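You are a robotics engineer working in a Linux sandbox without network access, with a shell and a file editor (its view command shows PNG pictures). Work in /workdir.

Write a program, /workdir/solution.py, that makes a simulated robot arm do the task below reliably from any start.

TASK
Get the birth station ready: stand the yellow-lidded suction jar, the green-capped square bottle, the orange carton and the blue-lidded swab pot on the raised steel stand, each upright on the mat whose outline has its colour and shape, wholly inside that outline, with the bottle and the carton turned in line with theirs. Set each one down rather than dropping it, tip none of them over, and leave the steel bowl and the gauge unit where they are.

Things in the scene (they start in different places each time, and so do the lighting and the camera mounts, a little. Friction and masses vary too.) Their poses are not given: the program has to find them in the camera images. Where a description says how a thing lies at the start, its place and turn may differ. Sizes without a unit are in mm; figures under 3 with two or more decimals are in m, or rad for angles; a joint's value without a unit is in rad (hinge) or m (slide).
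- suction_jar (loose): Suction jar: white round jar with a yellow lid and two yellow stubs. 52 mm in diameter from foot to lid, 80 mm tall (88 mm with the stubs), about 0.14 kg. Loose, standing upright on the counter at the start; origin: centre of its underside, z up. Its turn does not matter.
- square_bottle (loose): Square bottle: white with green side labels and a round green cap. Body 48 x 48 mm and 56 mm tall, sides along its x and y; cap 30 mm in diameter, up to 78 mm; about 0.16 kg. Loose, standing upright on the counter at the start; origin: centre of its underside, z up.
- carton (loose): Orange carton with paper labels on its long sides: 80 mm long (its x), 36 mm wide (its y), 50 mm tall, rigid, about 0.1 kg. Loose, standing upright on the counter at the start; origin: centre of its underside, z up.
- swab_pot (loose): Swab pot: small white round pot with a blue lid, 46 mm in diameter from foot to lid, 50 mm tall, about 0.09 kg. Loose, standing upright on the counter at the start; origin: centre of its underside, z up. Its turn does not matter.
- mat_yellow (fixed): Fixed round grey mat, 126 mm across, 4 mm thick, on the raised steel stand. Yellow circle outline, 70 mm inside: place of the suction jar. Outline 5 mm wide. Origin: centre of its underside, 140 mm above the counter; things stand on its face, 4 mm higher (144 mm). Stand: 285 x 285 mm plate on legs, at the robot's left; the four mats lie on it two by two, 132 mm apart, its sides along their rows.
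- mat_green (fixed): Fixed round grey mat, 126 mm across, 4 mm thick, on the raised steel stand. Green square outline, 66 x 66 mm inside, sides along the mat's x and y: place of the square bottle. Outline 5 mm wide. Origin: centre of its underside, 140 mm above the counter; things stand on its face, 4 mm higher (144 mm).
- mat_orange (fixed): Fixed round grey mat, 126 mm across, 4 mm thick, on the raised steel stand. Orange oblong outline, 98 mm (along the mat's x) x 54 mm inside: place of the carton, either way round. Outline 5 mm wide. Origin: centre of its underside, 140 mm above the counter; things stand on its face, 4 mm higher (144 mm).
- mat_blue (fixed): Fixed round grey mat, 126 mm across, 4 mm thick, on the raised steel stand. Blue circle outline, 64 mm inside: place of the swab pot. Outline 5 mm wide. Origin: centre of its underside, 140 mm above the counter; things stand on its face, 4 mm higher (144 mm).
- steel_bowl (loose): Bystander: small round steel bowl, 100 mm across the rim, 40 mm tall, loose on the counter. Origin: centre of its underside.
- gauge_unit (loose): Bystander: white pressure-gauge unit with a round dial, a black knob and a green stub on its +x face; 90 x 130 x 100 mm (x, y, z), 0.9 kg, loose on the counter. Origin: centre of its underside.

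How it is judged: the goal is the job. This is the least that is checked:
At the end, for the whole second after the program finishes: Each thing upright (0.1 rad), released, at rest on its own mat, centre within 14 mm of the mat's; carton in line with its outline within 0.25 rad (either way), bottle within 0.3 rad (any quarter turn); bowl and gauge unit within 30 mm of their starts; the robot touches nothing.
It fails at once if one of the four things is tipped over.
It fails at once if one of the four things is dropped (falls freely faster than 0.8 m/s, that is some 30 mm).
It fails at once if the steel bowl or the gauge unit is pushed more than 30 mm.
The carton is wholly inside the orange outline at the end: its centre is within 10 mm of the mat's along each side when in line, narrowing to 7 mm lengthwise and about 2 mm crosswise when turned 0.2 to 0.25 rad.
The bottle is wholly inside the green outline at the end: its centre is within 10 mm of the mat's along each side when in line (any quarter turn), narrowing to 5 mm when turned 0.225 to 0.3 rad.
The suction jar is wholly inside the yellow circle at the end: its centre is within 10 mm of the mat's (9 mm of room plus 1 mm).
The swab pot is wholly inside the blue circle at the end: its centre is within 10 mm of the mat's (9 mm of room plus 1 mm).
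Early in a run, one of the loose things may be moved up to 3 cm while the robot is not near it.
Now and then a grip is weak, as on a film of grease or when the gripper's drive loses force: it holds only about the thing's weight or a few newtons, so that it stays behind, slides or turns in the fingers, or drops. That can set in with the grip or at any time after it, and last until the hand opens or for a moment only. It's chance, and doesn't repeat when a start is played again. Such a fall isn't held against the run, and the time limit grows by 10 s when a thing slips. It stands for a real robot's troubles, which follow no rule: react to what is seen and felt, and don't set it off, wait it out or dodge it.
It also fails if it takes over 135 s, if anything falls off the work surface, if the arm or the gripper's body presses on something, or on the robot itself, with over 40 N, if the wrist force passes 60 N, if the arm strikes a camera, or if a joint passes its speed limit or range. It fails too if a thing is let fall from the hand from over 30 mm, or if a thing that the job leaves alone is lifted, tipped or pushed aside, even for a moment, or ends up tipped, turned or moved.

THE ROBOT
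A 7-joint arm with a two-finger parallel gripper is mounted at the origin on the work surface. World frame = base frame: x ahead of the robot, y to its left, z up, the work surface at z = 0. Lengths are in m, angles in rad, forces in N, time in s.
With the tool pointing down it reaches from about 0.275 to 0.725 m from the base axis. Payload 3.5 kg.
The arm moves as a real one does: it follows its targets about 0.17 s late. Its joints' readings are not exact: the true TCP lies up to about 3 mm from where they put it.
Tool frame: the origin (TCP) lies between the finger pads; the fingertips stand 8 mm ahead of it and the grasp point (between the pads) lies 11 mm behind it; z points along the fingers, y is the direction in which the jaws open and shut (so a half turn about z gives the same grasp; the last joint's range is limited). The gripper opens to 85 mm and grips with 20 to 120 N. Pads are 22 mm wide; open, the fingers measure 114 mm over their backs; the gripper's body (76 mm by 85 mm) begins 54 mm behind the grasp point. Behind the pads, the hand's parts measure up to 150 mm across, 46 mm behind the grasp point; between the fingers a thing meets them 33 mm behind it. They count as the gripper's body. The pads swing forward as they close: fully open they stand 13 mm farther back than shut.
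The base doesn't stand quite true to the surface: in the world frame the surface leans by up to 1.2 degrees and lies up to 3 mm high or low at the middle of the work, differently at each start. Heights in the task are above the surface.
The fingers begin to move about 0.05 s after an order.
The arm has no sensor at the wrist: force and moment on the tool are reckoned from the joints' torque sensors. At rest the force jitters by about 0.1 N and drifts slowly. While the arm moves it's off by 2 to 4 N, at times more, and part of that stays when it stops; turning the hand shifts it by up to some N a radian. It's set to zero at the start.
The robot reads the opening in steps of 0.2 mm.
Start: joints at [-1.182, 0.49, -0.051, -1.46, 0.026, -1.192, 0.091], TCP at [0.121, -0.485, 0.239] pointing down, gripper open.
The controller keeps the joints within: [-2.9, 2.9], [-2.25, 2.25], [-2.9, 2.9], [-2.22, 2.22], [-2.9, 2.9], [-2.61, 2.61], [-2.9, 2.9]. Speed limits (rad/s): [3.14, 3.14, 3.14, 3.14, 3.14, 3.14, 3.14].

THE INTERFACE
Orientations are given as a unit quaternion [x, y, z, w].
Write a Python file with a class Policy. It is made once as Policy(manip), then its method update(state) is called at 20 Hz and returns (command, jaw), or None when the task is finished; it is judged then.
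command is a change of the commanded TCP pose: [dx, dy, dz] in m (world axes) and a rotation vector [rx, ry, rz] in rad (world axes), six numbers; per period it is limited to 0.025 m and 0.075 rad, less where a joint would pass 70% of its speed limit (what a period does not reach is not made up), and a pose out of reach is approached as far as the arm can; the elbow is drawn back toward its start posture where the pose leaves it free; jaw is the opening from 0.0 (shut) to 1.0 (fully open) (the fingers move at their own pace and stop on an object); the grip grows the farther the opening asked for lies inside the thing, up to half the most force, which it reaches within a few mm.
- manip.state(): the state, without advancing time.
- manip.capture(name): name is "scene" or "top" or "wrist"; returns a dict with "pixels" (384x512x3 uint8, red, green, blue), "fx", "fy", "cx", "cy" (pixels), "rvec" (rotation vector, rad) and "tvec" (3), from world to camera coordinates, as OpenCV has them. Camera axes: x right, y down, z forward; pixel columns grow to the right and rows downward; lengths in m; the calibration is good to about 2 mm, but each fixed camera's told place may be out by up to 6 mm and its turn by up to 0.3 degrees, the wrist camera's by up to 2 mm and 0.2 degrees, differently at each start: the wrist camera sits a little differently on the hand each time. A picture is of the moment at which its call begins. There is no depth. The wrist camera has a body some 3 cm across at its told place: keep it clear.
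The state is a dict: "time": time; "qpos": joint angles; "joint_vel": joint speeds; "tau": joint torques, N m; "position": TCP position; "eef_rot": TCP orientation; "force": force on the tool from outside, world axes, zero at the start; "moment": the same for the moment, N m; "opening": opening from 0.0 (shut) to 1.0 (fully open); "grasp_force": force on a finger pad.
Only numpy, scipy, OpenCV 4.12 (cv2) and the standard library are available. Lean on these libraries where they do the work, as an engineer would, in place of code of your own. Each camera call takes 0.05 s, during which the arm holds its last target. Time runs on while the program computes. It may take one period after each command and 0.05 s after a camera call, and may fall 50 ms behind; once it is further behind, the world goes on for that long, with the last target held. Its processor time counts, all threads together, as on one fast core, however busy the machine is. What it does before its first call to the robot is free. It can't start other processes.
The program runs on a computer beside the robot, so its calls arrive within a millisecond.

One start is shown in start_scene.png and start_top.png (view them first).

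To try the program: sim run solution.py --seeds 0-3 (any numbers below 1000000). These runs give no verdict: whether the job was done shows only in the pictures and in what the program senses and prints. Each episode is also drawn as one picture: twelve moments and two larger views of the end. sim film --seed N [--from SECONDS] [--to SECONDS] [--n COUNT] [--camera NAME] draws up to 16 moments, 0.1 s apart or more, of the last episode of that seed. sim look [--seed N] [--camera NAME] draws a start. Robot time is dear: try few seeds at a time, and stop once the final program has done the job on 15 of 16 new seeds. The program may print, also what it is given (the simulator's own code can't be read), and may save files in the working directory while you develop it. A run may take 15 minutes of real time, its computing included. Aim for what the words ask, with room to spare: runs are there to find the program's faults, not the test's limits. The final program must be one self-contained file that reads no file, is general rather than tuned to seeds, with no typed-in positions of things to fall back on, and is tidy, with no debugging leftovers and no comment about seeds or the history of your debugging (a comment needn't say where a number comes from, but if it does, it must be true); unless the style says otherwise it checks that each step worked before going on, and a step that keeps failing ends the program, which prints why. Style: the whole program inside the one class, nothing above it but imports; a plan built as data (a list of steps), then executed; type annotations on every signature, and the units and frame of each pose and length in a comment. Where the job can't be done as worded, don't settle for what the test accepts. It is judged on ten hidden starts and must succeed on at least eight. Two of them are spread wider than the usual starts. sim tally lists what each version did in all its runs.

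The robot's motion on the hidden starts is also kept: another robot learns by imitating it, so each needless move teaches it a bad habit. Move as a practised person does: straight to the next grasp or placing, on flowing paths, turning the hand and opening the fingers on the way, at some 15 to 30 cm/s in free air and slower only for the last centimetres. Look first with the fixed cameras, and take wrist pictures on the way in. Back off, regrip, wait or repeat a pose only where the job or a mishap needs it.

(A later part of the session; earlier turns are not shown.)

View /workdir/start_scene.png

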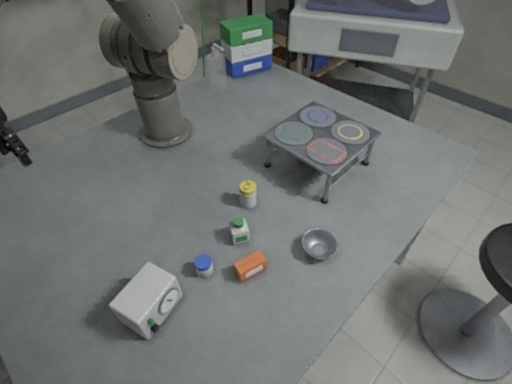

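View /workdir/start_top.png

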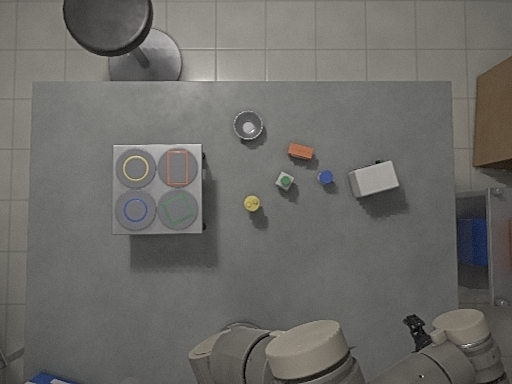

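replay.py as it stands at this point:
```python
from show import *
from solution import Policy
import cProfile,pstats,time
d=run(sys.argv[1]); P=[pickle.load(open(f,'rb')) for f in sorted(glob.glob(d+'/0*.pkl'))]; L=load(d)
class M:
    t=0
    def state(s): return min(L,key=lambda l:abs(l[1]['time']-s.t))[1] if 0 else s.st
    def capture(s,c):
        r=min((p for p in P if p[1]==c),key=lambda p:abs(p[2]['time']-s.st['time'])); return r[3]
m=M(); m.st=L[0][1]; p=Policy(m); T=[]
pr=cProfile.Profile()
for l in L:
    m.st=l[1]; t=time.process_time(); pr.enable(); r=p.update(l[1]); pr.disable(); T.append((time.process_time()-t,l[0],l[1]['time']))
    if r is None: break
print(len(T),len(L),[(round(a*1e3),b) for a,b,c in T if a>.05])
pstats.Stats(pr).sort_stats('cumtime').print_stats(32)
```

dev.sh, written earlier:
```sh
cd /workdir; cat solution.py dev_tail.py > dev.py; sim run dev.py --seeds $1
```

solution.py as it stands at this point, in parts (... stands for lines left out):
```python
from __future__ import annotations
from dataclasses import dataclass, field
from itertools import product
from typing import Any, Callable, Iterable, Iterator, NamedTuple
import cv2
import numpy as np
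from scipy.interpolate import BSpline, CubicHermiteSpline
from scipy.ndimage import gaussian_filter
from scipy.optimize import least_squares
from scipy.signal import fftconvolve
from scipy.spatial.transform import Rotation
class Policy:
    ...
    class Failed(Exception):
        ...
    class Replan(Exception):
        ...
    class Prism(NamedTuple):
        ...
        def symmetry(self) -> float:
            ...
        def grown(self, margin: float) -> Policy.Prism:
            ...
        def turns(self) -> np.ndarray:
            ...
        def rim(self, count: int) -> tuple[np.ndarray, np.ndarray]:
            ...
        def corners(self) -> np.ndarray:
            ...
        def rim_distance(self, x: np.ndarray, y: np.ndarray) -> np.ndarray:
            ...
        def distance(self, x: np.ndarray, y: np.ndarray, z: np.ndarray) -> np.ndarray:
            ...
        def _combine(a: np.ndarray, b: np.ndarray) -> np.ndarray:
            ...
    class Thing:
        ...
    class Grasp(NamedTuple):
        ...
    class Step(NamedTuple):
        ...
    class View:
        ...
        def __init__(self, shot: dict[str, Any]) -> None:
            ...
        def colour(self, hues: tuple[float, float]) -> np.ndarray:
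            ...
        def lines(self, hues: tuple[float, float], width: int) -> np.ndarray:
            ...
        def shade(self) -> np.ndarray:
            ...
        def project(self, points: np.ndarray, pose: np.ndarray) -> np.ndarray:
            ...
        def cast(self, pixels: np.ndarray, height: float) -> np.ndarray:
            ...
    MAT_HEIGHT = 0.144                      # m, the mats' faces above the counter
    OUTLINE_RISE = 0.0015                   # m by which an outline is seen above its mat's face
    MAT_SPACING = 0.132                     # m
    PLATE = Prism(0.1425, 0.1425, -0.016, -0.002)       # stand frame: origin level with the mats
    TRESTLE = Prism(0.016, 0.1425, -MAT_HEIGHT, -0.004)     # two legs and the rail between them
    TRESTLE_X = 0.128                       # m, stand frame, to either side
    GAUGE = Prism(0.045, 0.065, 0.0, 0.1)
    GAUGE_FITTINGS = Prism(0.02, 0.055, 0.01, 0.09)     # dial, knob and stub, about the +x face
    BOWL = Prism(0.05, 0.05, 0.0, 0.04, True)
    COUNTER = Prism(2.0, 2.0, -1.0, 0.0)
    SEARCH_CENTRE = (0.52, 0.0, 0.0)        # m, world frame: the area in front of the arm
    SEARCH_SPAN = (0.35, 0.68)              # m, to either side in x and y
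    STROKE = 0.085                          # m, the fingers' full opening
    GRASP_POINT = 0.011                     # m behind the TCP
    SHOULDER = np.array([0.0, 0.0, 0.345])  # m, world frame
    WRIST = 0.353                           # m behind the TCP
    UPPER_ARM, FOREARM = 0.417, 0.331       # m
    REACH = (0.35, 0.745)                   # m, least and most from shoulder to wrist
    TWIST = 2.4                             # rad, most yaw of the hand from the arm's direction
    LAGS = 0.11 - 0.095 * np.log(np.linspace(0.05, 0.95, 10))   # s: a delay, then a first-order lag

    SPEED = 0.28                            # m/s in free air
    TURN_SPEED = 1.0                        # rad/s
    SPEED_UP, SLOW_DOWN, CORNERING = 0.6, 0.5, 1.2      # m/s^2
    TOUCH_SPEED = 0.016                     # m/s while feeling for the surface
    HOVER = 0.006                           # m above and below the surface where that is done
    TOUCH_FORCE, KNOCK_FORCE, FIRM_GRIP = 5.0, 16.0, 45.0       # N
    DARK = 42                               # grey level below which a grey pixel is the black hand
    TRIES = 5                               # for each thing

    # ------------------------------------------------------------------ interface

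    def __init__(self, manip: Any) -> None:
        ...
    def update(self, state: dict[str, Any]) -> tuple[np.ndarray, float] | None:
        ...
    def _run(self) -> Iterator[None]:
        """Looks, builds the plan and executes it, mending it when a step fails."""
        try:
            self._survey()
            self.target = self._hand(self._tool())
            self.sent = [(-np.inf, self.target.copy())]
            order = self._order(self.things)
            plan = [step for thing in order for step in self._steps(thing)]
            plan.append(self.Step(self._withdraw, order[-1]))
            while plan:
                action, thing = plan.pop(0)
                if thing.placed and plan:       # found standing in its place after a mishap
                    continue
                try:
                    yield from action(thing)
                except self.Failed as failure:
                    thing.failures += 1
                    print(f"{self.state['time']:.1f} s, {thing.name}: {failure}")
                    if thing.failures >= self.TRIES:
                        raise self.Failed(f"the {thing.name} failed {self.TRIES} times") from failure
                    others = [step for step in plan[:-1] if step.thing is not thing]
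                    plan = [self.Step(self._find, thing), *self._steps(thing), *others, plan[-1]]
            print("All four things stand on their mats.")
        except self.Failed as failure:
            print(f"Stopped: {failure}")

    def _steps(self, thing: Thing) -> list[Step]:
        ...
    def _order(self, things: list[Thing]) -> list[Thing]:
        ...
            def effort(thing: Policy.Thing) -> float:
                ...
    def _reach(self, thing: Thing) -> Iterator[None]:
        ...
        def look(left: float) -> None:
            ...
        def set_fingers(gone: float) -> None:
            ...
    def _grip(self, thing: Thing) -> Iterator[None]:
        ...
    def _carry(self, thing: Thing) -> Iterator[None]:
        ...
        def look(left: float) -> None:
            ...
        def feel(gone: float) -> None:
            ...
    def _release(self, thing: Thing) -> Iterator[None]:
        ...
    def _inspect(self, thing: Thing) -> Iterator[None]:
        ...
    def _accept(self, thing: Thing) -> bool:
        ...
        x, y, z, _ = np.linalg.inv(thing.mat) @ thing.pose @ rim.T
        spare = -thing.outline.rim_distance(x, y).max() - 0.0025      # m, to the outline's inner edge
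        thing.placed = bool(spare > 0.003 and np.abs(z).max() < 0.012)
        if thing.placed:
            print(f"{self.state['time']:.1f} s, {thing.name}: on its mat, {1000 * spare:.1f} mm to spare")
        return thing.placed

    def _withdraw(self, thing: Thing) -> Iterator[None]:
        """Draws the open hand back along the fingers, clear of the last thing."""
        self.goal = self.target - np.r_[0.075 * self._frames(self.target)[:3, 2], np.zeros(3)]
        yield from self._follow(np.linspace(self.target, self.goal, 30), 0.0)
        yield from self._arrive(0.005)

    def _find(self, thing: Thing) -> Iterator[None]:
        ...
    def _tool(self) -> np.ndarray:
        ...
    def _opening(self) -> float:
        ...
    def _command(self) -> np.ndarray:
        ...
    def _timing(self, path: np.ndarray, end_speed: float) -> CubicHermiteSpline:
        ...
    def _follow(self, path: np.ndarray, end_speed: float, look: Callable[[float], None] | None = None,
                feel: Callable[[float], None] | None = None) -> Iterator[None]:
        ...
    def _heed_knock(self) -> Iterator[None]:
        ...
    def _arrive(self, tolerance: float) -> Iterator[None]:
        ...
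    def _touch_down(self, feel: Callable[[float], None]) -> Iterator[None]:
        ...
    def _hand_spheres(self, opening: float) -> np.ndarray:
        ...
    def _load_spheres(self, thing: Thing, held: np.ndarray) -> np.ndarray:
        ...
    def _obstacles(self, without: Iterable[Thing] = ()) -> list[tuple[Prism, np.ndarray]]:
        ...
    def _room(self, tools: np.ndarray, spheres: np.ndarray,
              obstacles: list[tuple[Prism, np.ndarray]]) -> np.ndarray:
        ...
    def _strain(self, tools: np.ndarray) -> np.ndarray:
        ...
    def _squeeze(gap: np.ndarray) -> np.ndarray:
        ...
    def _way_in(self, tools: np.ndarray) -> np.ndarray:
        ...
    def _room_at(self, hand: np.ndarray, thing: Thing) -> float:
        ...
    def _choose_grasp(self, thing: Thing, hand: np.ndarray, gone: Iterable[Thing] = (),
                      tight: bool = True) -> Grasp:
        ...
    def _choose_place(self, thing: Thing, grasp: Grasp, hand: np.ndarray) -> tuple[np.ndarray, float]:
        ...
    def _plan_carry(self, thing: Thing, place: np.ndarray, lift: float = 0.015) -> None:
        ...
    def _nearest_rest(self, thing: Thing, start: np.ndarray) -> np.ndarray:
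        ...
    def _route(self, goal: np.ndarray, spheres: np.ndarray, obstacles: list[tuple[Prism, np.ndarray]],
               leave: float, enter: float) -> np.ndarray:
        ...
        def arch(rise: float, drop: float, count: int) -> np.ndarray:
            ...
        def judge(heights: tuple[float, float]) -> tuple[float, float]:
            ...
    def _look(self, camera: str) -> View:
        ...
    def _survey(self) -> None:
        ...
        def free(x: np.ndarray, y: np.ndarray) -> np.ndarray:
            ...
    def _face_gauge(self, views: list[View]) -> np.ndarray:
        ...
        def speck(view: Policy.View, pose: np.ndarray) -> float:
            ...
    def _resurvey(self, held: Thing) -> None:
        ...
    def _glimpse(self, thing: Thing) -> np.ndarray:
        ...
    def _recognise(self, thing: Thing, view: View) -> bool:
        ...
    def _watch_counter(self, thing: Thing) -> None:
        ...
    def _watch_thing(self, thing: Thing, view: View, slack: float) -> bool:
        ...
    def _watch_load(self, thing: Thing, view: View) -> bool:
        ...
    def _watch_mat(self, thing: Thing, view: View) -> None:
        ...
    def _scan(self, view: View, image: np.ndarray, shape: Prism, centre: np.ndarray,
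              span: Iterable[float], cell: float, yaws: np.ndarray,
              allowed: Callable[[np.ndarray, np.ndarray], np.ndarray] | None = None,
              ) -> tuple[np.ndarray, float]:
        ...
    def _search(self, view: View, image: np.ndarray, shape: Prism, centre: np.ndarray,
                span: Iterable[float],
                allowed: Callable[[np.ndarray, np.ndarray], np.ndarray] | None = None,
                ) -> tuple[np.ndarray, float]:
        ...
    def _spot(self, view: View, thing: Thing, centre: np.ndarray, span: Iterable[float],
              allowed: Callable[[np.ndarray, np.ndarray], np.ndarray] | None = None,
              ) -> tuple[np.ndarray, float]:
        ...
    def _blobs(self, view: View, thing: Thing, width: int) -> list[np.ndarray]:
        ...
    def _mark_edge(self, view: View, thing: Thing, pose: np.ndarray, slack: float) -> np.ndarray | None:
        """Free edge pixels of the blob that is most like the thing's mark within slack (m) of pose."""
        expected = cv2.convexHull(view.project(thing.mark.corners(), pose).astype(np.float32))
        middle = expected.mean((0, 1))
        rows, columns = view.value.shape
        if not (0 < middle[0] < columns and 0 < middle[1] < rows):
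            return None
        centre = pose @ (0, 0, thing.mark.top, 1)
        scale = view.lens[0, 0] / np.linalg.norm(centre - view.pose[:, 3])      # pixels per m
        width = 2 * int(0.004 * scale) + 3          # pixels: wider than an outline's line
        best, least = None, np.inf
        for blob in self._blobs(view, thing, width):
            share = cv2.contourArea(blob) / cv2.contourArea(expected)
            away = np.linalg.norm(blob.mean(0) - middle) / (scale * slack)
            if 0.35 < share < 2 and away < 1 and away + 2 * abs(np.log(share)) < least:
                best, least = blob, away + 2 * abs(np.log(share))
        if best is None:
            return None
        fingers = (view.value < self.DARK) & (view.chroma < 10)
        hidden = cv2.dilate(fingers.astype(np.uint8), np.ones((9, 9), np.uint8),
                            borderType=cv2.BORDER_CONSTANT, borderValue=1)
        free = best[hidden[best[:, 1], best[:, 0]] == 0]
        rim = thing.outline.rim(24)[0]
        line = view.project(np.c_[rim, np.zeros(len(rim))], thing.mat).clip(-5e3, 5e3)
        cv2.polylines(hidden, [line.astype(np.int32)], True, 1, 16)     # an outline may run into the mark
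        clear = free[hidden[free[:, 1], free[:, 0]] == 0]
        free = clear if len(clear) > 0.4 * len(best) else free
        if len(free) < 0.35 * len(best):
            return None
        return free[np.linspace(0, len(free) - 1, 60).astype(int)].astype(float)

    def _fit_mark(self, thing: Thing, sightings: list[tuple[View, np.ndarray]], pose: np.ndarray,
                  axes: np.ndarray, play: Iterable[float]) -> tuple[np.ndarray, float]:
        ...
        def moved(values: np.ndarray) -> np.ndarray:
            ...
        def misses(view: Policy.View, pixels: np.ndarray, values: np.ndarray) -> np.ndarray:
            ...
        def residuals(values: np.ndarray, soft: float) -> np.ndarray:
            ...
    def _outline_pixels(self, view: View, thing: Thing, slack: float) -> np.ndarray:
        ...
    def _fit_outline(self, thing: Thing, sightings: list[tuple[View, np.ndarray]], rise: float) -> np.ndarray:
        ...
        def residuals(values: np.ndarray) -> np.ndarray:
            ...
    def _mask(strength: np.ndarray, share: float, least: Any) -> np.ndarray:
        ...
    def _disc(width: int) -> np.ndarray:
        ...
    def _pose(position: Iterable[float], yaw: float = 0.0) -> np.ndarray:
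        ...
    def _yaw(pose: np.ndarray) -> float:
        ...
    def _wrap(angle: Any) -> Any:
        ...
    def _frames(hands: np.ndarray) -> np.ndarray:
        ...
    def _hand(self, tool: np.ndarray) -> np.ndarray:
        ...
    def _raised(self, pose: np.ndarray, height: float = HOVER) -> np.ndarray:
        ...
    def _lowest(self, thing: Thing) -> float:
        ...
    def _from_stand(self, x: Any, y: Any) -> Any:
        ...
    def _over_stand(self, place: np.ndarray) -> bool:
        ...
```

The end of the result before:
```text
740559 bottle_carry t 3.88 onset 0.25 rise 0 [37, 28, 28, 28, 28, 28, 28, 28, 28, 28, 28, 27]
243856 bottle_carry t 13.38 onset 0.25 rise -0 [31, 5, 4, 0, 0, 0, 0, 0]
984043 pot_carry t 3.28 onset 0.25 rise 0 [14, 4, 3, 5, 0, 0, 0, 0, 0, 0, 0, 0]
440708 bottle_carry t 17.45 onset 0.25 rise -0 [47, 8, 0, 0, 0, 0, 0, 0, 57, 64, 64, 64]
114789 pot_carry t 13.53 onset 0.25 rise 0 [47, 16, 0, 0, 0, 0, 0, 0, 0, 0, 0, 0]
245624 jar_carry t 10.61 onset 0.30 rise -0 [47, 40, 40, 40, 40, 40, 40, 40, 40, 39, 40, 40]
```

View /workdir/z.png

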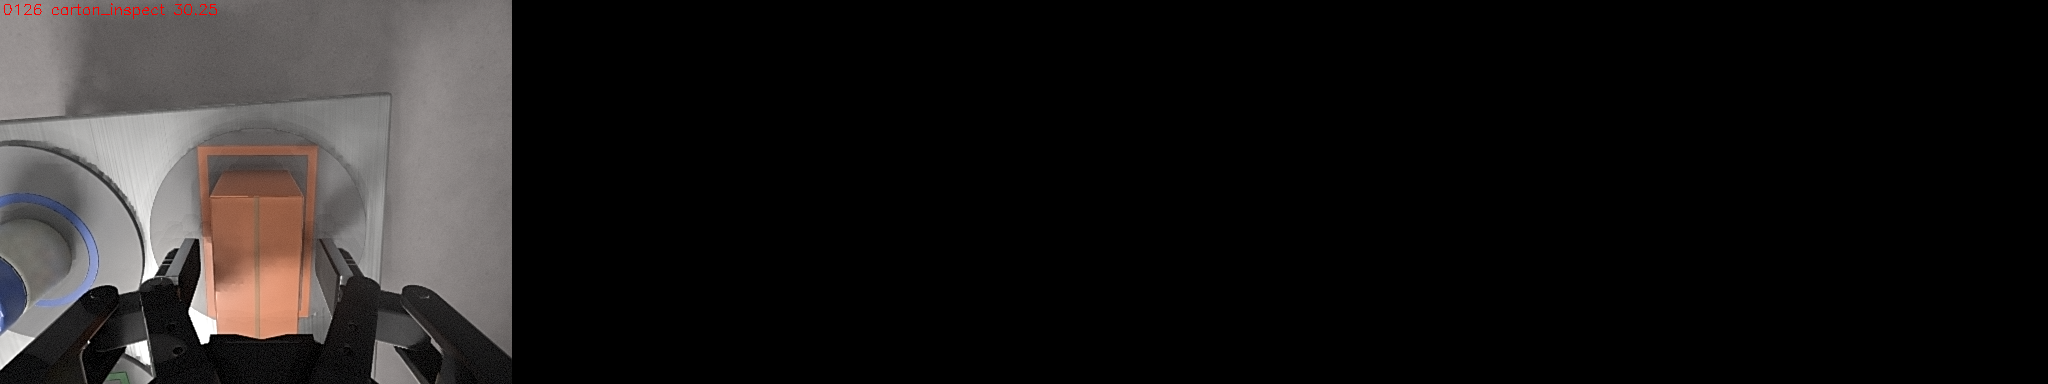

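```bash
cd /workdir; python3 - <<'E'
exec(open('/workdir/ed.py').read())
rep('''        free = clear if len(clear) > 0.4 * len(best) else free
        if len(free) < 0.35 * len(best):
            return None
''','''        if len(free) < 0.35 * len(best):
            return None
        free = clear if len(clear) > 0.15 * len(best) else free
''')
rep("5.0, 16.0, 45.0","5.0, 16.0, 51.0")
save()
E
for k in 049887 245624 407348 296243 985741 798772 440708; do OMP_NUM_THREADS=1 python3 replay.py $k | grep -E "^[0-9.]+ s,"; echo; done
```

```text
9.1 s, square bottle: on its mat, 6.1 mm to spare
15.8 s, suction jar: on its mat, 6.7 mm to spare
22.8 s, swab pot: on its mat, 6.2 mm to spare
30.2 s, carton: on its mat, 7.8 mm to spare

7.4 s, swab pot: on its mat, 6.5 mm to spare
10.6 s, suction jar: the grip went weak before it was lifted
13.4 s, suction jar: the hand ran into something
17.0 s, suction jar: the arm does not get there
17.4 s, suction jar: on its mat, 8.3 mm to spare
23.9 s, square bottle: on its mat, 8.1 mm to spare
32.0 s, carton: on its mat, 8.6 mm to spare
34.5 s, carton: the arm does not get there

8.5 s, suction jar: on its mat, 7.3 mm to spare
14.9 s, swab pot: on its mat, 6.6 mm to spare
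17.2 s, carton: it is not where it was seen
20.9 s, carton: the hand ran into something
25.2 s, carton: the arm does not get there
28.6 s, carton: the arm does not get there
28.9 s, carton: on its mat, 7.3 mm to spare
30.1 s, square bottle: it is not where it was seen
33.1 s, square bottle: the hand ran into something

9.0 s, swab pot: on its mat, 5.4 mm to spare
15.9 s, suction jar: on its mat, 6.9 mm to spare
23.2 s, square bottle: on its mat, 8.7 mm to spare
32.6 s, carton: on its mat, 8.2 mm to spare
34.9 s, carton: the arm does not get there

7.5 s, square bottle: on its mat, 6.9 mm to spare
13.8 s, suction jar: on its mat, 7.4 mm to spare
20.9 s, carton: on its mat, 7.8 mm to spare
25.1 s, swab pot: the arm does not get there
29.3 s, swab pot: it is not seen upright on its mat
31.7 s, swab pot: on its mat, 6.5 mm to spare
33.5 s, swab pot: the hand ran into something

6.8 s, swab pot: on its mat, 7.1 mm to spare
14.1 s, suction jar: on its mat, 7.8 mm to spare
20.6 s, carton: on its mat, 7.8 mm to spare
27.3 s, square bottle: on its mat, 7.4 mm to spare

7.5 s, swab pot: on its mat, 7.6 mm to spare
13.9 s, suction jar: on its mat, 8.2 mm to spare
17.4 s, square bottle: the grip went weak before it was lifted
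22.8 s, square bottle: the arm does not go down
27.1 s, square bottle: the hand ran into something
31.4 s, square bottle: the hand ran into something

Traceback (most recent call last):
  File "/workdir/solution.py", line 250, in _run
    yield from action(thing)
  File "/workdir/solution.py", line 415, in _withdraw
    yield from self._arrive(0.005)
  File "/workdir/solution.py", line 529, in _arrive
    raise self.Failed("the arm does not get there")
solution.Policy.Failed: the arm does not get there

During handling of the above exception, another exception occurred:

Traceback (most recent call last):
  File "/workdir/replay.py", line 13, in <module>
    m.st=l[1]; t=time.process_time(); pr.enable(); r=p.update(l[1]); pr.disable(); T.append((time.process_time()-t,l[0],l[1]['time']))
                                                     ~~~~~~~~^^^^^^
  File "/workdir/solution.py", line 229, in update
    next(self.program)
    ~~~~^^^^^^^^^^^^^^
  File "/workdir/solution.py", line 257, in _run
    plan = [self.Step(self._find, thing), *self._steps(thing), *others, plan[-1]]
                                                                        ~~~~^^^^
IndexError: list index out of range
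Traceback (most recent call last):
  File "/workdir/solution.py", line 250, in _run
    yield from action(thing)
  File "/workdir/solution.py", line 415, in _withdraw
    yield from self._arrive(0.005)
  File "/workdir/solution.py", line 529, in _arrive
    raise self.Failed("the arm does not get there")
solution.Policy.Failed: the arm does not get there

During handling of the above exception, another exception occurred:

Traceback (most recent call last):
  File "/workdir/replay.py", line 13, in <module>
    m.st=l[1]; t=time.process_time(); pr.enable(); r=p.update(l[1]); pr.disable(); T.append((time.process_time()-t,l[0],l[1]['time']))
                                                     ~~~~~~~~^^^^^^
  File "/workdir/solution.py", line 229, in update
    next(self.program)
    ~~~~^^^^^^^^^^^^^^
  File "/workdir/solution.py", line 257, in _run
    plan = [self.Step(self._find, thing), *self._steps(thing), *others, plan[-1]]
                                                                        ~~~~^^^^
IndexError: list index out of range
Traceback (most recent call last):
  File "/workdir/solution.py", line 250, in _run
    yield from action(thing)
  File "/workdir/solution.py", line 415, in _withdraw
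    yield from self._arrive(0.005)
  File "/workdir/solution.py", line 527, in _arrive
    yield from self._heed_knock()
  File "/workdir/solution.py", line 519, in _heed_knock
    raise self.Failed("the hand ran into something")
solution.Policy.Failed: the hand ran into something

During handling of the above exception, another exception occurred:

Traceback (most recent call last):
  File "/workdir/replay.py", line 13, in <module>
    m.st=l[1]; t=time.process_time(); pr.enable(); r=p.update(l[1]); pr.disable(); T.append((time.process_time()-t,l[0],l[1]['time']))
                                                     ~~~~~~~~^^^^^^
  File "/workdir/solution.py", line 229, in update
    next(self.program)
    ~~~~^^^^^^^^^^^^^^
  File "/workdir/solution.py", line 257, in _run
    plan = [self.Step(self._find, thing), *self._steps(thing), *others, plan[-1]]
                                                                        ~~~~^^^^
IndexError: list index out of range
```

```bash
cd /workdir; python3 - <<'E'
exec(open('/workdir/ed.py').read())
between("            plan = [step for thing in order","            print(\"All four",'''            plan = [step for thing in order for step in self._steps(thing)]
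            while plan:
                action, thing = plan.pop(0)
                try:
                    if not thing.placed:        # a mishap may have left it standing in its place
                        yield from action(thing)
                except self.Failed as failure:
                    thing.failures += 1
                    print(f"{self.state['time']:.1f} s, {thing.name}: {failure}")
                    if thing.failures >= self.TRIES:
                        raise self.Failed(f"the {thing.name} failed {self.TRIES} times") from failure
                    others = [step for step in plan if step.thing is not thing]
                    plan = [self.Step(self._find, thing), *self._steps(thing), *others]
            yield from self._withdraw()
''')
rep("            order = self._order(self.things)\n            plan = [step for thing in order for","            plan = [step for thing in self._order(self.things) for")
rep("def _withdraw(self, thing: Thing)","def _withdraw(self)")
save()
E
bash dev.sh 139; bash dev.sh 131; bash dev.sh 195;  bash dev.sh 213
```

```text
seed 139: ran (34.15 s, 1.05 s of it while the program computed)
  peaks (forces smoothed over 0.04 s; joint_speed as a share of its limit): {'wrist_N': 17.28, 'joint_speed': 0.59}
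  printed:
    /workdir/runs/1799218946724703292
       4.07 bottle_grip hand [ 0.575 -0.231  0.038 -1.339 -0.    -0.   ] cost 0.3 held [-0.5 -0.  40. ] n 6 0 ('off', array([-6.3,  4.5,  0.5]))
       7.62 bottle_carry hand [ 0.591  0.211  0.188 -0.655  0.    -0.   ] cost 0.3 held [-0.5 -0.9 40. ] n 6 7 dz -1.5
    7.9 s, square bottle: on its mat, 6.8 mm to spare
       7.87 bottle_inspect hand [ 0.591  0.211  0.188 -0.655  0.    -0.   ] cost 0.3 held [-0.5 -0.9 40. ] n 1 7 ('err', array([ 0.1, -2.2,  0.4]), 0.0)
       11.07 pot_grip hand [ 0.667 -0.158  0.021 -0.524  0.    -0.   ] cost 0.3 held [-1.2 -0.  18.9] n 6 0 ('off', array([-6.9,  4.8,  3.6]))
       13.87 pot_carry hand [ 0.575  0.08   0.168 -0.524  0.    -0.   ] cost 0.3 held [-1.2 -0.6 18.9] n 6 5 dz 0.5
    14.1 s, swab pot: on its mat, 6.9 mm to spare
       14.12 pot_inspect hand [ 0.575  0.08   0.168 -0.524  0.    -0.   ] cost 0.3 held [-1.2 -0.6 18.9] n 1 5 ('err', array([ 2.1, -0.4,  1.9]), 0.0)
       18.14 carton_grip hand [ 0.53  -0.353  0.039 -0.183 -0.6   -0.   ] cost 8.0 held [-15.2  -0.   37.8] n 9 0 ('off', array([-7.5,  3.5,  1.9]))
       22.69 carton_carry hand [ 0.434  0.102  0.189 -0.446 -0.6   -0.   ] cost 8.0 held [-15.2  -0.4  37.8] n 9 7 dz 2.2
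    22.8 s, carton: on its mat, 4.6 mm to spare
       22.84 carton_inspect hand [ 0.434  0.102  0.189 -0.446 -0.6   -0.   ] cost 8.0 held [-15.2  -0.4  37.8] n 1 7 ('err', array([-4.2,  1.5,  1.6]), -0.6)
       27.65 jar_grip hand [ 5.670e-01  1.000e-03  5.900e-02  1.047e+00 -8.000e-01 -0.000e+00] cost 3.4 held [-52.4   0.   40.1] n 5 0 ('off', array([-7.5,  3.4,  0.4]))
       31.75 jar_carry hand [ 0.464  0.231  0.21   1.047 -0.8   -0.   ] cost 3.4 held [-52.4  -0.4  40.1] n 5 5 dz -1.9
    32.0 s, suction jar: on its mat, 7.1 mm to spare
       32.00 jar_inspect hand [ 0.464  0.231  0.21   1.047 -0.8   -0.   ] cost 3.4 held [-52.4  -0.4  40.1] n 1 5 ('err', array([-1.2, -1.6, -0.4]), 0.0)
    All four things stand on their mats.
seed 139 drawn, picture: /workdir/pics/film_31_139.png
1 run
seed 131: stopped at 25.97 s: the program stopped with an error, or used up its computing time (25.97 s, 1.32 s of it while the program computed)
  peaks (forces smoothed over 0.04 s; joint_speed as a share of its limit): {'wrist_N': 16.99, 'joint_speed': 0.49}
  printed:
    Traceback (most recent call last):
      File "/workdir/dev.py", line 1185, in update
        r = super().update(state)
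      File "/workdir/dev.py", line 229, in update
        next(self.program)
        ~~~~^^^^^^^^^^^^^^
      File "/workdir/dev.py", line 247, in _run
        yield from action(thing)
      File "/workdir/dev.py", line 1176, in g
        yield from a(t)
      File "/workdir/dev.py", line 368, in _carry
        yield from self._follow(self.path, self.TOUCH_SPEED, look, feel)
      File "/workdir/dev.py", line 499, in _follow
        look(way[-1] - gone)
        ~~~~^^^^^^^^^^^^^^^^
      File "/workdir/dev.py", line 348, in look
        self._watch_mat(thing, view)
        ~~~~~~~~~~~~~~~^^^^^^^^^^^^^
      File "/workdir/dev.py", line 936, in _watch_mat
        pixels = self._outline_pixels(view, thing, 0.008 if thing.mat_sightings[1:] else 0.016)
      File "/workdir/dev.py", line 1072, in _outline_pixels
        mask = self._mask(view.lines(thing.hues, 2 * int(0.005 * min(scale, 2000)) + 9), 0.5, 4.5)
                          ~~~~~~~~~~^^^^^^^^^^^^^^^^^^^^^^^^^^^^^^^^^^^^^^^^^^^^^^^^^^^
      File "/workdir/dev.py", line 139, in lines
        return cv2.morphologyEx(tint, cv2.MORPH_TOPHAT, np.ones((width, width), np.uint8))
                                                        ~~~~~~~^^^^^^^^^^^^^^^^^^^^^^^^^^
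    ValueError: negative dimensions are not allowed
    /workdir/runs/1799219021459337621
       4.21 pot_grip hand [ 0.52  -0.366  0.02  -0.785 -0.    -0.   ] cost 0.4 held [-0.7 -0.  19.1] n 6 0 ('off', array([ 5. , -1.5,  3.3]))
       8.11 pot_carry hand [ 0.677  0.185  0.164 -0.785 -0.    -0.   ] cost 0.4 held [-0.7 -0.8 19.1] n 6 8 dz -0.3
    8.4 s, swab pot: on its mat, 6.8 mm to spare
       8.36 pot_inspect hand [ 0.677  0.185  0.164 -0.785 -0.    -0.   ] cost 0.4 held [-0.7 -0.8 19.1] n 1 8 ('err', array([ 2.1, -0.8, -0.2]), 0.0)
       11.36 jar_grip hand [ 0.491 -0.066  0.052 -1.571 -0.    -0.   ] cost 0.7 held [ 0.5 -0.  49. ] n 7 0 ('off', array([ 4.4, -1.9,  1.5]))
       14.26 jar_carry hand [ 0.545  0.201  0.195 -0.524  0.    -0.   ] cost 0.7 held [ 0.5 -0.7 49. ] n 7 6 dz -0.5
    14.5 s, suction jar: on its mat, 8.0 mm to spare
       14.51 jar_inspect hand [ 0.545  0.201  0.195 -0.524  0.    -0.   ] cost 0.7 held [ 0.5 -0.7 49. ] n 1 6 ('err', array([ 0.4,  0.9, -1.3]), -30.0)
       17.71 bottle_grip hand [ 0.658 -0.151  0.041  0.554 -0.    -0.   ] cost 0.4 held [-0.5 -0.  37.7] n 6 0 ('off', array([ 4.7, -2. ,  2.8]))
       20.21 bottle_carry hand [ 0.662  0.056  0.185  0.156  0.    -0.   ] cost 0.4 held [-0.5 -0.  37.7] n 6 5 dz 0.5
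    20.5 s, square bottle: it is not seen upright on its mat
    22.4 s, square bottle: on its mat, 5.3 mm to spare
       found [0.659 0.056 0.147] [0. 0. 1.]
       24.82 carton_grip hand [ 0.6   -0.062  0.024 -0.814  0.4   -0.   ] cost 2.7 held [-0.3 -0.  27.3] n 5 0 ('off', array([ 4.8, -1.9,  2.8]))
    25.0 s, carton: the grip went weak before it was lifted
       found [ 0.594 -0.053  0.001] [0. 0. 1.]
       25.88 carton_grip hand [ 0.601 -0.06   0.023 -0.807  0.4   -0.   ] cost 2.1 held [-1.7 -0.  27.1] n 2 0 ('off', array([ 4.7, -1.9,  2.8]))
seed 131 drawn, picture: /workdir/pics/film_32_131.png
1 run
seed 195: ran (29.89 s, 1.14 s of it while the program computed)
  peaks (forces smoothed over 0.04 s; joint_speed as a share of its limit): {'wrist_N': 20.74, 'joint_speed': 0.32}
  printed:
    /workdir/runs/1799219119188710079
       3.59 jar_grip hand [ 0.411 -0.24   0.052 -0.785 -0.    -0.   ] cost 0.2 held [ 1.  -0.  50.8] n 7 0 ('off', array([-0.5,  0.9,  2. ]))
       6.79 jar_carry hand [ 0.541  0.078  0.2   -0.785 -0.    -0.   ] cost 0.2 held [ 1.  -0.3 50.8] n 7 6 dz -1.9
    7.0 s, suction jar: on its mat, 6.8 mm to spare
       7.04 jar_inspect hand [ 0.541  0.078  0.2   -0.785 -0.    -0.   ] cost 0.2 held [ 1.  -0.3 50.8] n 1 6 ('err', array([ 2. , -0.9, -2.3]), 0.0)
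       10.09 pot_grip hand [ 0.69  -0.198  0.022 -0.524  0.    -0.   ] cost 0.3 held [-2.1 -0.  20.3] n 6 0 ('off', array([-0.7, -0. ,  2.5]))
       13.34 pot_carry hand [ 0.412  0.084  0.169 -0.524  0.    -0.   ] cost 0.3 held [-2.1 -0.2 20.3] n 6 3 dz -1.2
    13.6 s, swab pot: on its mat, 8.1 mm to spare
       13.59 pot_inspect hand [ 0.412  0.084  0.169 -0.524  0.    -0.   ] cost 0.3 held [-2.1 -0.2 20.3] n 1 3 ('err', array([-0.1, -0.9, -0.8]), 0.0)
       16.59 bottle_grip hand [ 0.527 -0.208  0.041 -0.927 -0.    -0.   ] cost 0.3 held [-1.7 -0.  38. ] n 5 0 ('off', array([-0.7,  0.2,  4.1]))
       20.14 bottle_carry hand [ 0.42   0.216  0.189 -0.744  0.    -0.   ] cost 0.3 held [-1.7 -0.  38. ] n 5 7 dz -2.1
    20.4 s, square bottle: on its mat, 8.2 mm to spare
       20.39 bottle_inspect hand [ 0.42   0.216  0.189 -0.744  0.    -0.   ] cost 0.3 held [-1.7 -0.  38. ] n 1 7 ('err', array([ 0.8, -0. , -2.5]), 0.0)
       23.94 carton_grip hand [ 0.516 -0.048  0.025 -0.597  0.2    0.12 ] cost 6.3 held [-9.2 -0.  23.5] n 7 0 ('off', array([-0.7,  0.2,  4.2]))
       27.49 carton_carry hand [ 0.565  0.207  0.174 -0.009  0.2   -0.   ] cost 6.3 held [-10.3   0.   29.1] n 7 7 dz -5.4
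    27.7 s, carton: on its mat, 6.3 mm to spare
       27.74 carton_inspect hand [ 0.565  0.207  0.174 -0.009  0.2   -0.   ] cost 6.3 held [-10.3   0.   29.1] n 1 7 ('err', array([ 1.1, -1.6, -4. ]), 1.5)
    All four things stand on their mats.
seed 195 drawn, picture: /workdir/pics/film_33_195.png
1 run
seed 213: ran (32.99 s, 0.59 s of it while the program computed)
  peaks (forces smoothed over 0.04 s; joint_speed as a share of its limit): {'wrist_N': 19.34, 'joint_speed': 0.48}
  printed:
    /workdir/runs/1799219220064556646
       3.41 jar_grip hand [ 0.527 -0.235  0.053 -0.785 -0.    -0.   ] cost 0.2 held [-0.7 -0.  52.1] n 6 0 ('off', array([ 4.6, -6.7,  1. ]))
       6.76 jar_carry hand [ 0.574  0.191  0.199 -0.785 -0.    -0.   ] cost 0.2 held [-0.7  0.5 52.1] n 6 7 dz -0.5
    7.0 s, suction jar: on its mat, 6.8 mm to spare
       7.01 jar_inspect hand [ 0.574  0.191  0.199 -0.785 -0.    -0.   ] cost 0.2 held [-0.7  0.5 52.1] n 1 7 ('err', array([ 2.2, -0.3, -0.1]), 0.0)
       10.06 bottle_grip hand [ 0.578 -0.125  0.037  0.434 -0.    -0.   ] cost 0.3 held [ 1.8 -0.  34.7] n 6 0 ('off', array([ 2.4, -8.5,  2.2]))
       13.61 bottle_carry hand [ 0.444  0.325  0.18   0.388  0.    -0.   ] cost 0.3 held [ 1.8  0.1 34.7] n 6 6 dz -1.8
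    13.9 s, square bottle: on its mat, 6.0 mm to spare
       13.86 bottle_inspect hand [ 0.444  0.325  0.18   0.388  0.    -0.   ] cost 0.3 held [ 1.8  0.1 34.7] n 1 6 ('err', array([ 3. ,  0.7, -0.1]), 0.0)
       17.46 pot_grip hand [ 0.66  -0.069  0.024  0.262  0.    -0.   ] cost 0.0 held [-0.9 -0.  20.7] n 6 0 ('off', array([ 2.4, -8.1,  2.3]))
    17.7 s, swab pot: the grip went weak before it was lifted
       found [ 0.66  -0.068  0.007] [0. 0. 1.]
       18.46 pot_grip hand [ 0.66  -0.068  0.024  0.262 -0.    -0.   ] cost -0.4 held [-0.7 -0.  17.9] n 2 0 ('off', array([ 2.4, -8.1,  2.3]))
       21.41 pot_carry hand [ 0.442  0.194  0.166  0.262  0.    -0.   ] cost -0.4 held [-0.7  0.1 17.9] n 2 6 dz 1.7
    21.7 s, swab pot: on its mat, 8.3 mm to spare
       21.66 pot_inspect hand [ 0.442  0.194  0.166  0.262  0.    -0.   ] cost -0.4 held [-0.7  0.1 17.9] n 1 6 ('err', array([0.7, 0.1, 2.1]), 15.0)
       25.98 carton_grip hand [ 0.636 -0.329  0.032 -0.08  -0.    -0.12 ] cost 8.1 held [-16.9  -0.   28.5] n 8 0 ('off', array([ 2.2, -8.1,  3.4]))
       30.12 carton_carry hand [ 0.591  0.332  0.18   0.662  0.    -0.   ] cost 8.1 held [-16.9   0.9  28.5] n 8 7 dz 3.2
    30.4 s, carton: it does not stand well inside its outline
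    30.7 s, carton: on its mat, 3.5 mm to spare
       found [0.576 0.325 0.147] [0. 0. 1.]
    All four things stand on their mats.
seed 213 drawn, picture: /workdir/pics/film_34_213.png
1 run
```

```bash
cd /workdir && wc -l solution.py && sed -n 1,420p solution.py
```

```bash
cd /workdir && sed -n 420,800p solution.py
```

```bash
cd /workdir && sed -n 800,1200p solution.py; cat dev_tail.py dev.sh show.py ed.py
```

```text
1157 solution.py
from __future__ import annotations

from dataclasses import dataclass, field
from itertools import product
from typing import Any, Callable, Iterable, Iterator, NamedTuple

import cv2
import numpy as np
from scipy.interpolate import BSpline, CubicHermiteSpline
from scipy.ndimage import gaussian_filter
from scipy.optimize import least_squares
from scipy.signal import fftconvolve
from scipy.spatial.transform import Rotation


class Policy:
    """Stands the jar, the bottle, the carton and the pot on their mats.

    The top camera gives the layout, the wrist camera corrects it on the way to each grasp and
    placing, and grasps and paths are chosen for their room to everything else.

    Lengths are in m, angles in rad, forces in N, times in s. A "pose" is a 4x4 matrix from a
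    body's frame to the world frame unless its comment says otherwise. A "hand" is a pose of the
    TCP in the world frame written as (x, y, z, yaw, pitch, roll); it points straight down when
    pitch and roll are zero.
    """

    # ------------------------------------------------------------------ data types

    class Failed(Exception):
        """A step did not work; the message says why."""

    class Replan(Exception):
        """What was seen or felt on the way calls for another path."""

    class Prism(NamedTuple):
        """A box or a cylinder along the z axis of its body's frame (m)."""
        half_x: float
        half_y: float
        bottom: float
        top: float
        round: bool = False

        @property
        def symmetry(self) -> float:
            """The least turn about z (rad) that leaves it looking the same; 0 for any turn."""
            return 0.0 if self.round else np.pi / 2 if self.half_x == self.half_y else np.pi

        def grown(self, margin: float) -> Policy.Prism:
            """The prism with a margin (m) added round its cross-section."""
            return self._replace(half_x=self.half_x + margin, half_y=self.half_y + margin)

        def turns(self) -> np.ndarray:
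            """Turns about z (rad) that leave it looking the same."""
            return np.arange(0, 2 * np.pi - 0.01, self.symmetry or np.pi / 12)

        def rim(self, count: int) -> tuple[np.ndarray, np.ndarray]:
            """Points round the cross-section (m, body frame) and the angles of their normals."""
            if self.round:
                angle = np.arange(count) * 2 * np.pi / count
                return self.half_x * np.c_[np.cos(angle), np.sin(angle)], angle
            side, part = np.divmod(np.arange(count) * 4 / count, 1)
            unit = (1 + 1j * (2 * part - 1)) * 1j ** side
            return np.c_[unit.real * self.half_x, unit.imag * self.half_y], side * np.pi / 2

        def corners(self) -> np.ndarray:
            """Points whose convex hull is the prism (m, body frame)."""
            rim = self.rim(24 if self.round else 4)[0]
            return np.vstack([np.c_[rim, np.full(len(rim), z)] for z in (self.bottom, self.top)])

        def rim_distance(self, x: np.ndarray, y: np.ndarray) -> np.ndarray:
            """Signed distance (m) of points in the body frame from the cross-section's edge."""
            if self.round:
                return np.sqrt(x * x + y * y) - self.half_x
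            return self._combine(np.abs(x) - self.half_x, np.abs(y) - self.half_y)

        def distance(self, x: np.ndarray, y: np.ndarray, z: np.ndarray) -> np.ndarray:
            """Signed distance (m) of points in the body frame from the surface."""
            return self._combine(self.rim_distance(x, y), np.maximum(self.bottom - z, z - self.top))

        @staticmethod
        def _combine(a: np.ndarray, b: np.ndarray) -> np.ndarray:
            outside = np.sqrt(np.maximum(a, 0) ** 2 + np.maximum(b, 0) ** 2)
            return outside + np.minimum(np.maximum(a, b), 0)

    @dataclass(eq=False)
    class Thing:
        name: str
        hues: tuple[float, float]       # degrees: the colour of its mark and of its outline
        body: Policy.Prism              # the part that is gripped
        mark: Policy.Prism              # the coloured part
        outline: Policy.Prism           # centre line of its outline, in the mat's frame
        height: float                   # m, over all
        grip_height: float              # m above its underside, for the grasp point
        pose: np.ndarray = field(default_factory=lambda: np.eye(4))     # centre of its underside
        mat: np.ndarray = field(default_factory=lambda: np.eye(4))      # centre of the mat's face
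        from_top: np.ndarray | None = None      # m, world frame: where the top camera last put it
        offset: np.ndarray | None = None        # m, world axes: the wrist camera's fix less from_top
        sightings: list = field(default_factory=list)       # (view, edge pixels) of its mark
        mat_sightings: list = field(default_factory=list)   # (view, pixels) of its outline
        placed: bool = False
        failures: int = 0

    class Grasp(NamedTuple):
        met: np.ndarray     # pose of the thing in the tool frame (m) before the fingers close
        held: np.ndarray    # the same once the pads have squared it
        width: float        # m, of the thing between the pads
        opening: float      # m, of the fingers on the way in and out
        cost: float

    class Step(NamedTuple):
        action: Callable[[Policy.Thing], Iterator[None]]    # yields once per control period
        thing: Policy.Thing

    class View:
        """One picture, its calibration and its colours."""

        def __init__(self, shot: dict[str, Any]) -> None:
            self.lens = np.array([[shot["fx"], 0, shot["cx"]], [0, shot["fy"], shot["cy"]], [0, 0, 1]])
            turn = cv2.Rodrigues(np.asarray(shot["rvec"], float))[0]
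            self.matrix = self.lens @ np.c_[turn, shot["tvec"]]     # world frame (m) to pixels
            self.pose = np.eye(4)
            self.pose[:3] = np.c_[turn.T, -turn.T @ shot["tvec"]]
            pixels = cv2.GaussianBlur(shot["pixels"].astype(np.float32), (0, 0), 0.7)
            lit = pixels[::8, ::8].reshape(-1, 3) + 1
            lit = lit[lit.mean(1) >= np.median(lit.mean(1))]
            white = np.median(lit / lit.mean(1, keepdims=True), axis=0)
            self.rgb = cv2.transform(pixels, np.diag(1 / white))
            self.hue, saturation, self.value = cv2.split(cv2.cvtColor(self.rgb, cv2.COLOR_RGB2HSV))
            self.chroma = saturation * self.value

        def colour(self, hues: tuple[float, float]) -> np.ndarray:
            """How strongly each pixel shows a colour (grey levels)."""
            return self.chroma * ((self.hue > hues[0]) & (self.hue < hues[1]))

        def lines(self, hues: tuple[float, float], width: int) -> np.ndarray:
            """How much more lines under a width (pixels) show a colour than what lies beside them."""
            tint = cv2.transform(self.rgb, np.cos(np.radians(np.mean(hues) - np.array([[0, 120, 240]]))))
            return cv2.morphologyEx(tint, cv2.MORPH_TOPHAT, np.ones((width, width), np.uint8))

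        def shade(self) -> np.ndarray:
            """Brightness on a scale on which a like contrast is a like step, in light or shadow."""
            return 60 * cv2.log(self.value + 10)

        def project(self, points: np.ndarray, pose: np.ndarray) -> np.ndarray:
            """Pixels of points (m) given in the frame of a pose."""
            matrix = self.matrix @ pose
            image = points @ matrix[:, :3].T + matrix[:, 3]
            return image[:, :2] / np.maximum(image[:, 2:], 1e-3)

        def cast(self, pixels: np.ndarray, height: float) -> np.ndarray:
            """Where the rays of pixels meet the level plane at a height (m, world frame)."""
            rays = np.c_[pixels, np.ones(len(pixels))] @ np.linalg.inv(self.matrix[:, :3]).T
            eye = self.pose[:3, 3]
            return eye + rays * (height - eye[2]) / rays[:, 2:]

    # ------------------------------------------------------------------ constants

    MAT_HEIGHT = 0.144                      # m, the mats' faces above the counter
    OUTLINE_RISE = 0.0015                   # m by which an outline is seen above its mat's face
    MAT_SPACING = 0.132                     # m
    PLATE = Prism(0.1425, 0.1425, -0.016, -0.002)       # stand frame: origin level with the mats
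    TRESTLE = Prism(0.016, 0.1425, -MAT_HEIGHT, -0.004)     # two legs and the rail between them
    TRESTLE_X = 0.128                       # m, stand frame, to either side
    GAUGE = Prism(0.045, 0.065, 0.0, 0.1)
    GAUGE_FITTINGS = Prism(0.02, 0.055, 0.01, 0.09)     # dial, knob and stub, about the +x face
    BOWL = Prism(0.05, 0.05, 0.0, 0.04, True)
    COUNTER = Prism(2.0, 2.0, -1.0, 0.0)
    SEARCH_CENTRE = (0.52, 0.0, 0.0)        # m, world frame: the area in front of the arm
    SEARCH_SPAN = (0.35, 0.68)              # m, to either side in x and y

    STROKE = 0.085                          # m, the fingers' full opening
    GRASP_POINT = 0.011                     # m behind the TCP
    SHOULDER = np.array([0.0, 0.0, 0.345])  # m, world frame
    WRIST = 0.353                           # m behind the TCP
    UPPER_ARM, FOREARM = 0.417, 0.331       # m
    REACH = (0.35, 0.745)                   # m, least and most from shoulder to wrist
    TWIST = 2.4                             # rad, most yaw of the hand from the arm's direction
    LAGS = 0.11 - 0.095 * np.log(np.linspace(0.05, 0.95, 10))   # s: a delay, then a first-order lag

    SPEED = 0.28                            # m/s in free air
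    TURN_SPEED = 1.0                        # rad/s
    SPEED_UP, SLOW_DOWN, CORNERING = 0.6, 0.5, 1.2      # m/s^2
    TOUCH_SPEED = 0.016                     # m/s while feeling for the surface
    HOVER = 0.006                           # m above and below the surface where that is done
    TOUCH_FORCE, KNOCK_FORCE, FIRM_GRIP = 5.0, 16.0, 51.0       # N
    DARK = 42                               # grey level below which a grey pixel is the black hand
    TRIES = 5                               # for each thing

    # ------------------------------------------------------------------ interface

    def __init__(self, manip: Any) -> None:
        cv2.setNumThreads(1)
        self.manip = manip
        prism = self.Prism
        self.things = [
            self.Thing("suction jar", (32, 70), prism(0.026, 0.026, 0, 0.08, True),
                       prism(0.0254, 0.0254, 0.0655, 0.08, True), prism(0.0375, 0.0375, 0, 0, True),
                       0.088, 0.061),
            self.Thing("square bottle", (90, 170), prism(0.024, 0.024, 0, 0.056),
                       prism(0.014, 0.014, 0.064, 0.078, True), prism(0.0355, 0.0355, 0, 0),
                       0.078, 0.048),
            self.Thing("carton", (2, 32), prism(0.04, 0.018, 0, 0.05),
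                       prism(0.04, 0.018, 0, 0.05), prism(0.0515, 0.0295, 0, 0),
                       0.05, 0.028),
            self.Thing("swab pot", (200, 252), prism(0.023, 0.023, 0, 0.05, True),
                       prism(0.0222, 0.0222, 0.0395, 0.05, True), prism(0.0345, 0.0345, 0, 0, True),
                       0.05, 0.028),
        ]
        self.stand, self.gauge, self.bowl, self.counter = (np.eye(4) for _ in range(4))     # poses
        self.offset = np.zeros(3)           # m, world axes: what the top camera's places need added
        self.state: dict[str, Any] = {}
        self.forces: list[np.ndarray] = []  # N, world axes, of the last few periods
        self.sent: list[tuple[float, np.ndarray]] = []      # (time, commanded hand)
        self.target = np.zeros(6)           # hand to command next
        self.goal = np.zeros(6)             # hand at which the move under way should end
        self.jaw = self.STROKE              # m, opening to command
        self.grasp = self.Grasp(np.eye(4), np.eye(4), 0.0, self.STROKE, 0.0)
        self.place = np.eye(4)              # pose at which the held thing is to be set down
        self.path = np.zeros((0, 6))        # hands that take it there
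        self.load_seen: np.ndarray | None = None    # m, wrist camera frame: top of the held thing
        self.mount = np.eye(4)              # pose of the tool in the wrist camera's frame (m)
        self.program = self._run()

    def update(self, state: dict[str, Any]) -> tuple[np.ndarray, float] | None:
        self.state = state
        self.forces = self.forces[-7:] + [np.asarray(state["force"])]
        try:
            next(self.program)
        except StopIteration:
            return None
        return self._command(), self.jaw / self.STROKE

    # ------------------------------------------------------------------ the plan

    def _run(self) -> Iterator[None]:
        """Looks, builds the plan and executes it, mending it when a step fails."""
        try:
            self._survey()
            self.target = self._hand(self._tool())
            self.sent = [(-np.inf, self.target.copy())]
            plan = [step for thing in self._order(self.things) for step in self._steps(thing)]
            while plan:
                action, thing = plan.pop(0)
                try:
                    if not thing.placed:        # a mishap may have left it standing in its place
                        yield from action(thing)
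                except self.Failed as failure:
                    thing.failures += 1
                    print(f"{self.state['time']:.1f} s, {thing.name}: {failure}")
                    if thing.failures >= self.TRIES:
                        raise self.Failed(f"the {thing.name} failed {self.TRIES} times") from failure
                    others = [step for step in plan if step.thing is not thing]
                    plan = [self.Step(self._find, thing), *self._steps(thing), *others]
            yield from self._withdraw()
            print("All four things stand on their mats.")
        except self.Failed as failure:
            print(f"Stopped: {failure}")

    def _steps(self, thing: Thing) -> list[Step]:
        actions = (self._reach, self._grip, self._carry, self._release, self._inspect)
        return [self.Step(action, thing) for action in actions]

    def _order(self, things: list[Thing]) -> list[Thing]:
        """The order of work: near and easily gripped things first, and far mats before near ones."""
        order, hand = [], self.target
        while len(order) < len(things):
            def effort(thing: Policy.Thing) -> float:
                try:
                    grasp = self._choose_grasp(thing, hand, order, tight=False)
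                except self.Failed:
                    return 1e6
                way = 0.0 if order else np.linalg.norm(thing.pose[:2, 3] - hand[:2])
                return grasp.cost + 3 * way - np.linalg.norm(thing.mat[:2, 3] - middle)

            left = [thing for thing in things if thing not in order]
            middle = np.mean([thing.pose[:2, 3] for thing in things], axis=0)
            order.append(min(left, key=effort) if left[1:] else left[0])
            hand = np.r_[order[-1].mat[:3, 3], np.zeros(3)]
        return order

    # ------------------------------------------------------------------ the steps

    def _reach(self, thing: Thing) -> Iterator[None]:
        """Brings the open fingers round the thing, correcting the aim with wrist pictures."""
        def look(left: float) -> None:
            if left > 0.035 or not thing.sightings:
                self._watch_counter(thing)
                self.goal = self._hand(thing.pose @ np.linalg.inv(self.grasp.met))
                if left > 0.06 and self._room_at(self.goal, thing) < min(room - 0.004, 0.01):
                    raise self.Replan
            if left < 0.06 and not thing.sightings:
                raise self.Failed("it is not where it was seen")

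        def set_fingers(gone: float) -> None:
            if gone >= 1.5 * leave:
                self.jaw = self.grasp.opening

        thing.sightings = []
        for _ in range(self.TRIES):
            self.grasp = self._choose_grasp(thing, self.target)
            self.goal = self._hand(thing.pose @ np.linalg.inv(self.grasp.met))
            room = self._room_at(self.goal, thing)
            spheres, obstacles = self._hand_spheres(self.grasp.opening), self._obstacles()
            if np.all(np.abs(self.goal - self.target) < np.repeat([0.015, 0.1], 3)):    # already round it
                leave, path = 0.0, np.linspace(self.target, self.goal, 20)
            else:
                leave = 0.025 if self._room(self._frames(self.target), spheres, obstacles).min() < 0.015 else 0.0
                path = self._route(self.goal, spheres, obstacles, leave, 0.04)
            try:
                yield from self._follow(path, 0.0, look, set_fingers)
                self.jaw = self.grasp.opening
                yield from self._arrive(0.004)
                return
            except self.Replan:
                continue
        raise self.Failed("it keeps turning up somewhere else")

    def _grip(self, thing: Thing) -> Iterator[None]:
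        """Closes the fingers, plans the carry meanwhile, and checks width and force."""
        self.jaw = self.grasp.width - 0.012
        yield
        self._watch_thing(thing, self._look("wrist"), 0.02)
        self._plan_carry(thing, self._choose_place(thing, self.grasp, self.target)[0])
        firm, deadline = 0, self.state["time"] + 0.9
        while firm < 2:
            if self.state["time"] > deadline:
                raise self.Failed("the fingers get no firm hold")
            yield
            firm = firm + 1 if self.state["grasp_force"] > self.FIRM_GRIP else 0
        if abs(self._opening() - self.grasp.width) > 0.006:
            raise self.Failed(f"the fingers closed to {1000 * self._opening():.0f} mm")
        shift = (np.linalg.inv(self._tool()) @ thing.pose - self.grasp.met)[:3, 3]      # m, tool frame
        self.grasp = self.grasp._replace(held=self._pose(shift * (1, 0, 1)) @ self.grasp.held)

    def _carry(self, thing: Thing) -> Iterator[None]:
        """Carries the thing to its mat and lowers it until it stands.

        If the hold fails on the way, it is set down at once on the counter, unless it is already
        above the stand.
        """
        def look(left: float) -> None:
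            nonlocal trouble
            view = self._look("wrist")
            if self._watch_load(thing, view):
                trouble = "it slides in the fingers"
            if not aborted and left < 0.4:
                self._watch_mat(thing, view)
                self.place = thing.mat @ turn
            self.goal = self._hand(self._raised(self.place) @ np.linalg.inv(self.grasp.held))

        def feel(gone: float) -> None:
            nonlocal trouble
            if self._opening() < self.grasp.width - 0.007:
                raise self.Failed("it slipped out of the fingers")
            if self.state["grasp_force"] < self.FIRM_GRIP:
                trouble = "the grip went weak"
            if trouble and gone < 0.04 and self.state["position"][2] < gripped[2] + 0.003:
                self.target, thing.pose = gripped, start
                raise self.Failed(f"{trouble} before it was lifted")
            if trouble and not aborted and not self._over_stand(self.target):
                raise self.Replan

        trouble, aborted, self.load_seen = "", False, None
        gripped = np.r_[self.state["position"], self.target[3:]]        # hand
        start, turn = thing.pose.copy(), np.linalg.inv(thing.mat) @ self.place
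        try:
            yield from self._follow(self.path, self.TOUCH_SPEED, look, feel)
        except self.Replan:
            aborted = True
            self._plan_carry(thing, self._nearest_rest(thing, start), 0.0)
            yield from self._follow(self.path, self.TOUCH_SPEED, look, lambda gone: feel(np.inf))
        yield from self._touch_down(feel)
        thing.pose = self.place.copy()
        thing.pose[2, 3] = (self._tool() @ self.grasp.held)[2, 3]
        if aborted:
            raise self.Failed(f"{trouble}, so it was put down")

    def _release(self, thing: Thing) -> Iterator[None]:
        """Opens the fingers; meanwhile the top camera checks what is left on the counter."""
        self.jaw = self.grasp.opening
        yield
        self._resurvey(thing)
        deadline = self.state["time"] + 1.0
        while self._opening() < self.jaw - 0.003:
            if self.state["time"] > deadline:
                raise self.Failed("the fingers do not open")
            yield

    def _inspect(self, thing: Thing) -> Iterator[None]:
        """Checks in a wrist picture that the released thing stands well inside its outline."""
        thing.sightings = []
        if not self._watch_thing(thing, self._look("wrist"), 0.02):
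            raise self.Failed("it is not seen upright on its mat")
        if not self._accept(thing):
            raise self.Failed("it does not stand well inside its outline")
        yield from ()

    def _accept(self, thing: Thing) -> bool:
        """Counts the thing as placed if its pose is upright and well inside its outline."""
        rim = np.c_[thing.body.rim(16)[0], np.zeros(16), np.ones(16)]
        x, y, z, _ = np.linalg.inv(thing.mat) @ thing.pose @ rim.T
        spare = -thing.outline.rim_distance(x, y).max() - 0.0025      # m, to the outline's inner edge
        thing.placed = bool(spare > 0.003 and np.abs(z).max() < 0.012)
        if thing.placed:
            print(f"{self.state['time']:.1f} s, {thing.name}: on its mat, {1000 * spare:.1f} mm to spare")
        return thing.placed

    def _withdraw(self) -> Iterator[None]:
        """Draws the open hand back along the fingers, clear of the last thing."""
        self.goal = self.target - np.r_[0.075 * self._frames(self.target)[:3, 2], np.zeros(3)]
        yield from self._follow(np.linspace(self.target, self.goal, 30), 0.0)
        yield from self._arrive(0.005)

    def _find(self, thing: Thing) -> Iterator[None]:
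        """After a mishap: lets go and finds the thing again, moving over it to see if need be."""
        thing.placed, thing.sightings, thing.from_top = False, [], None
        self.jaw = self.grasp.opening
        for _ in range(6):
            yield
```

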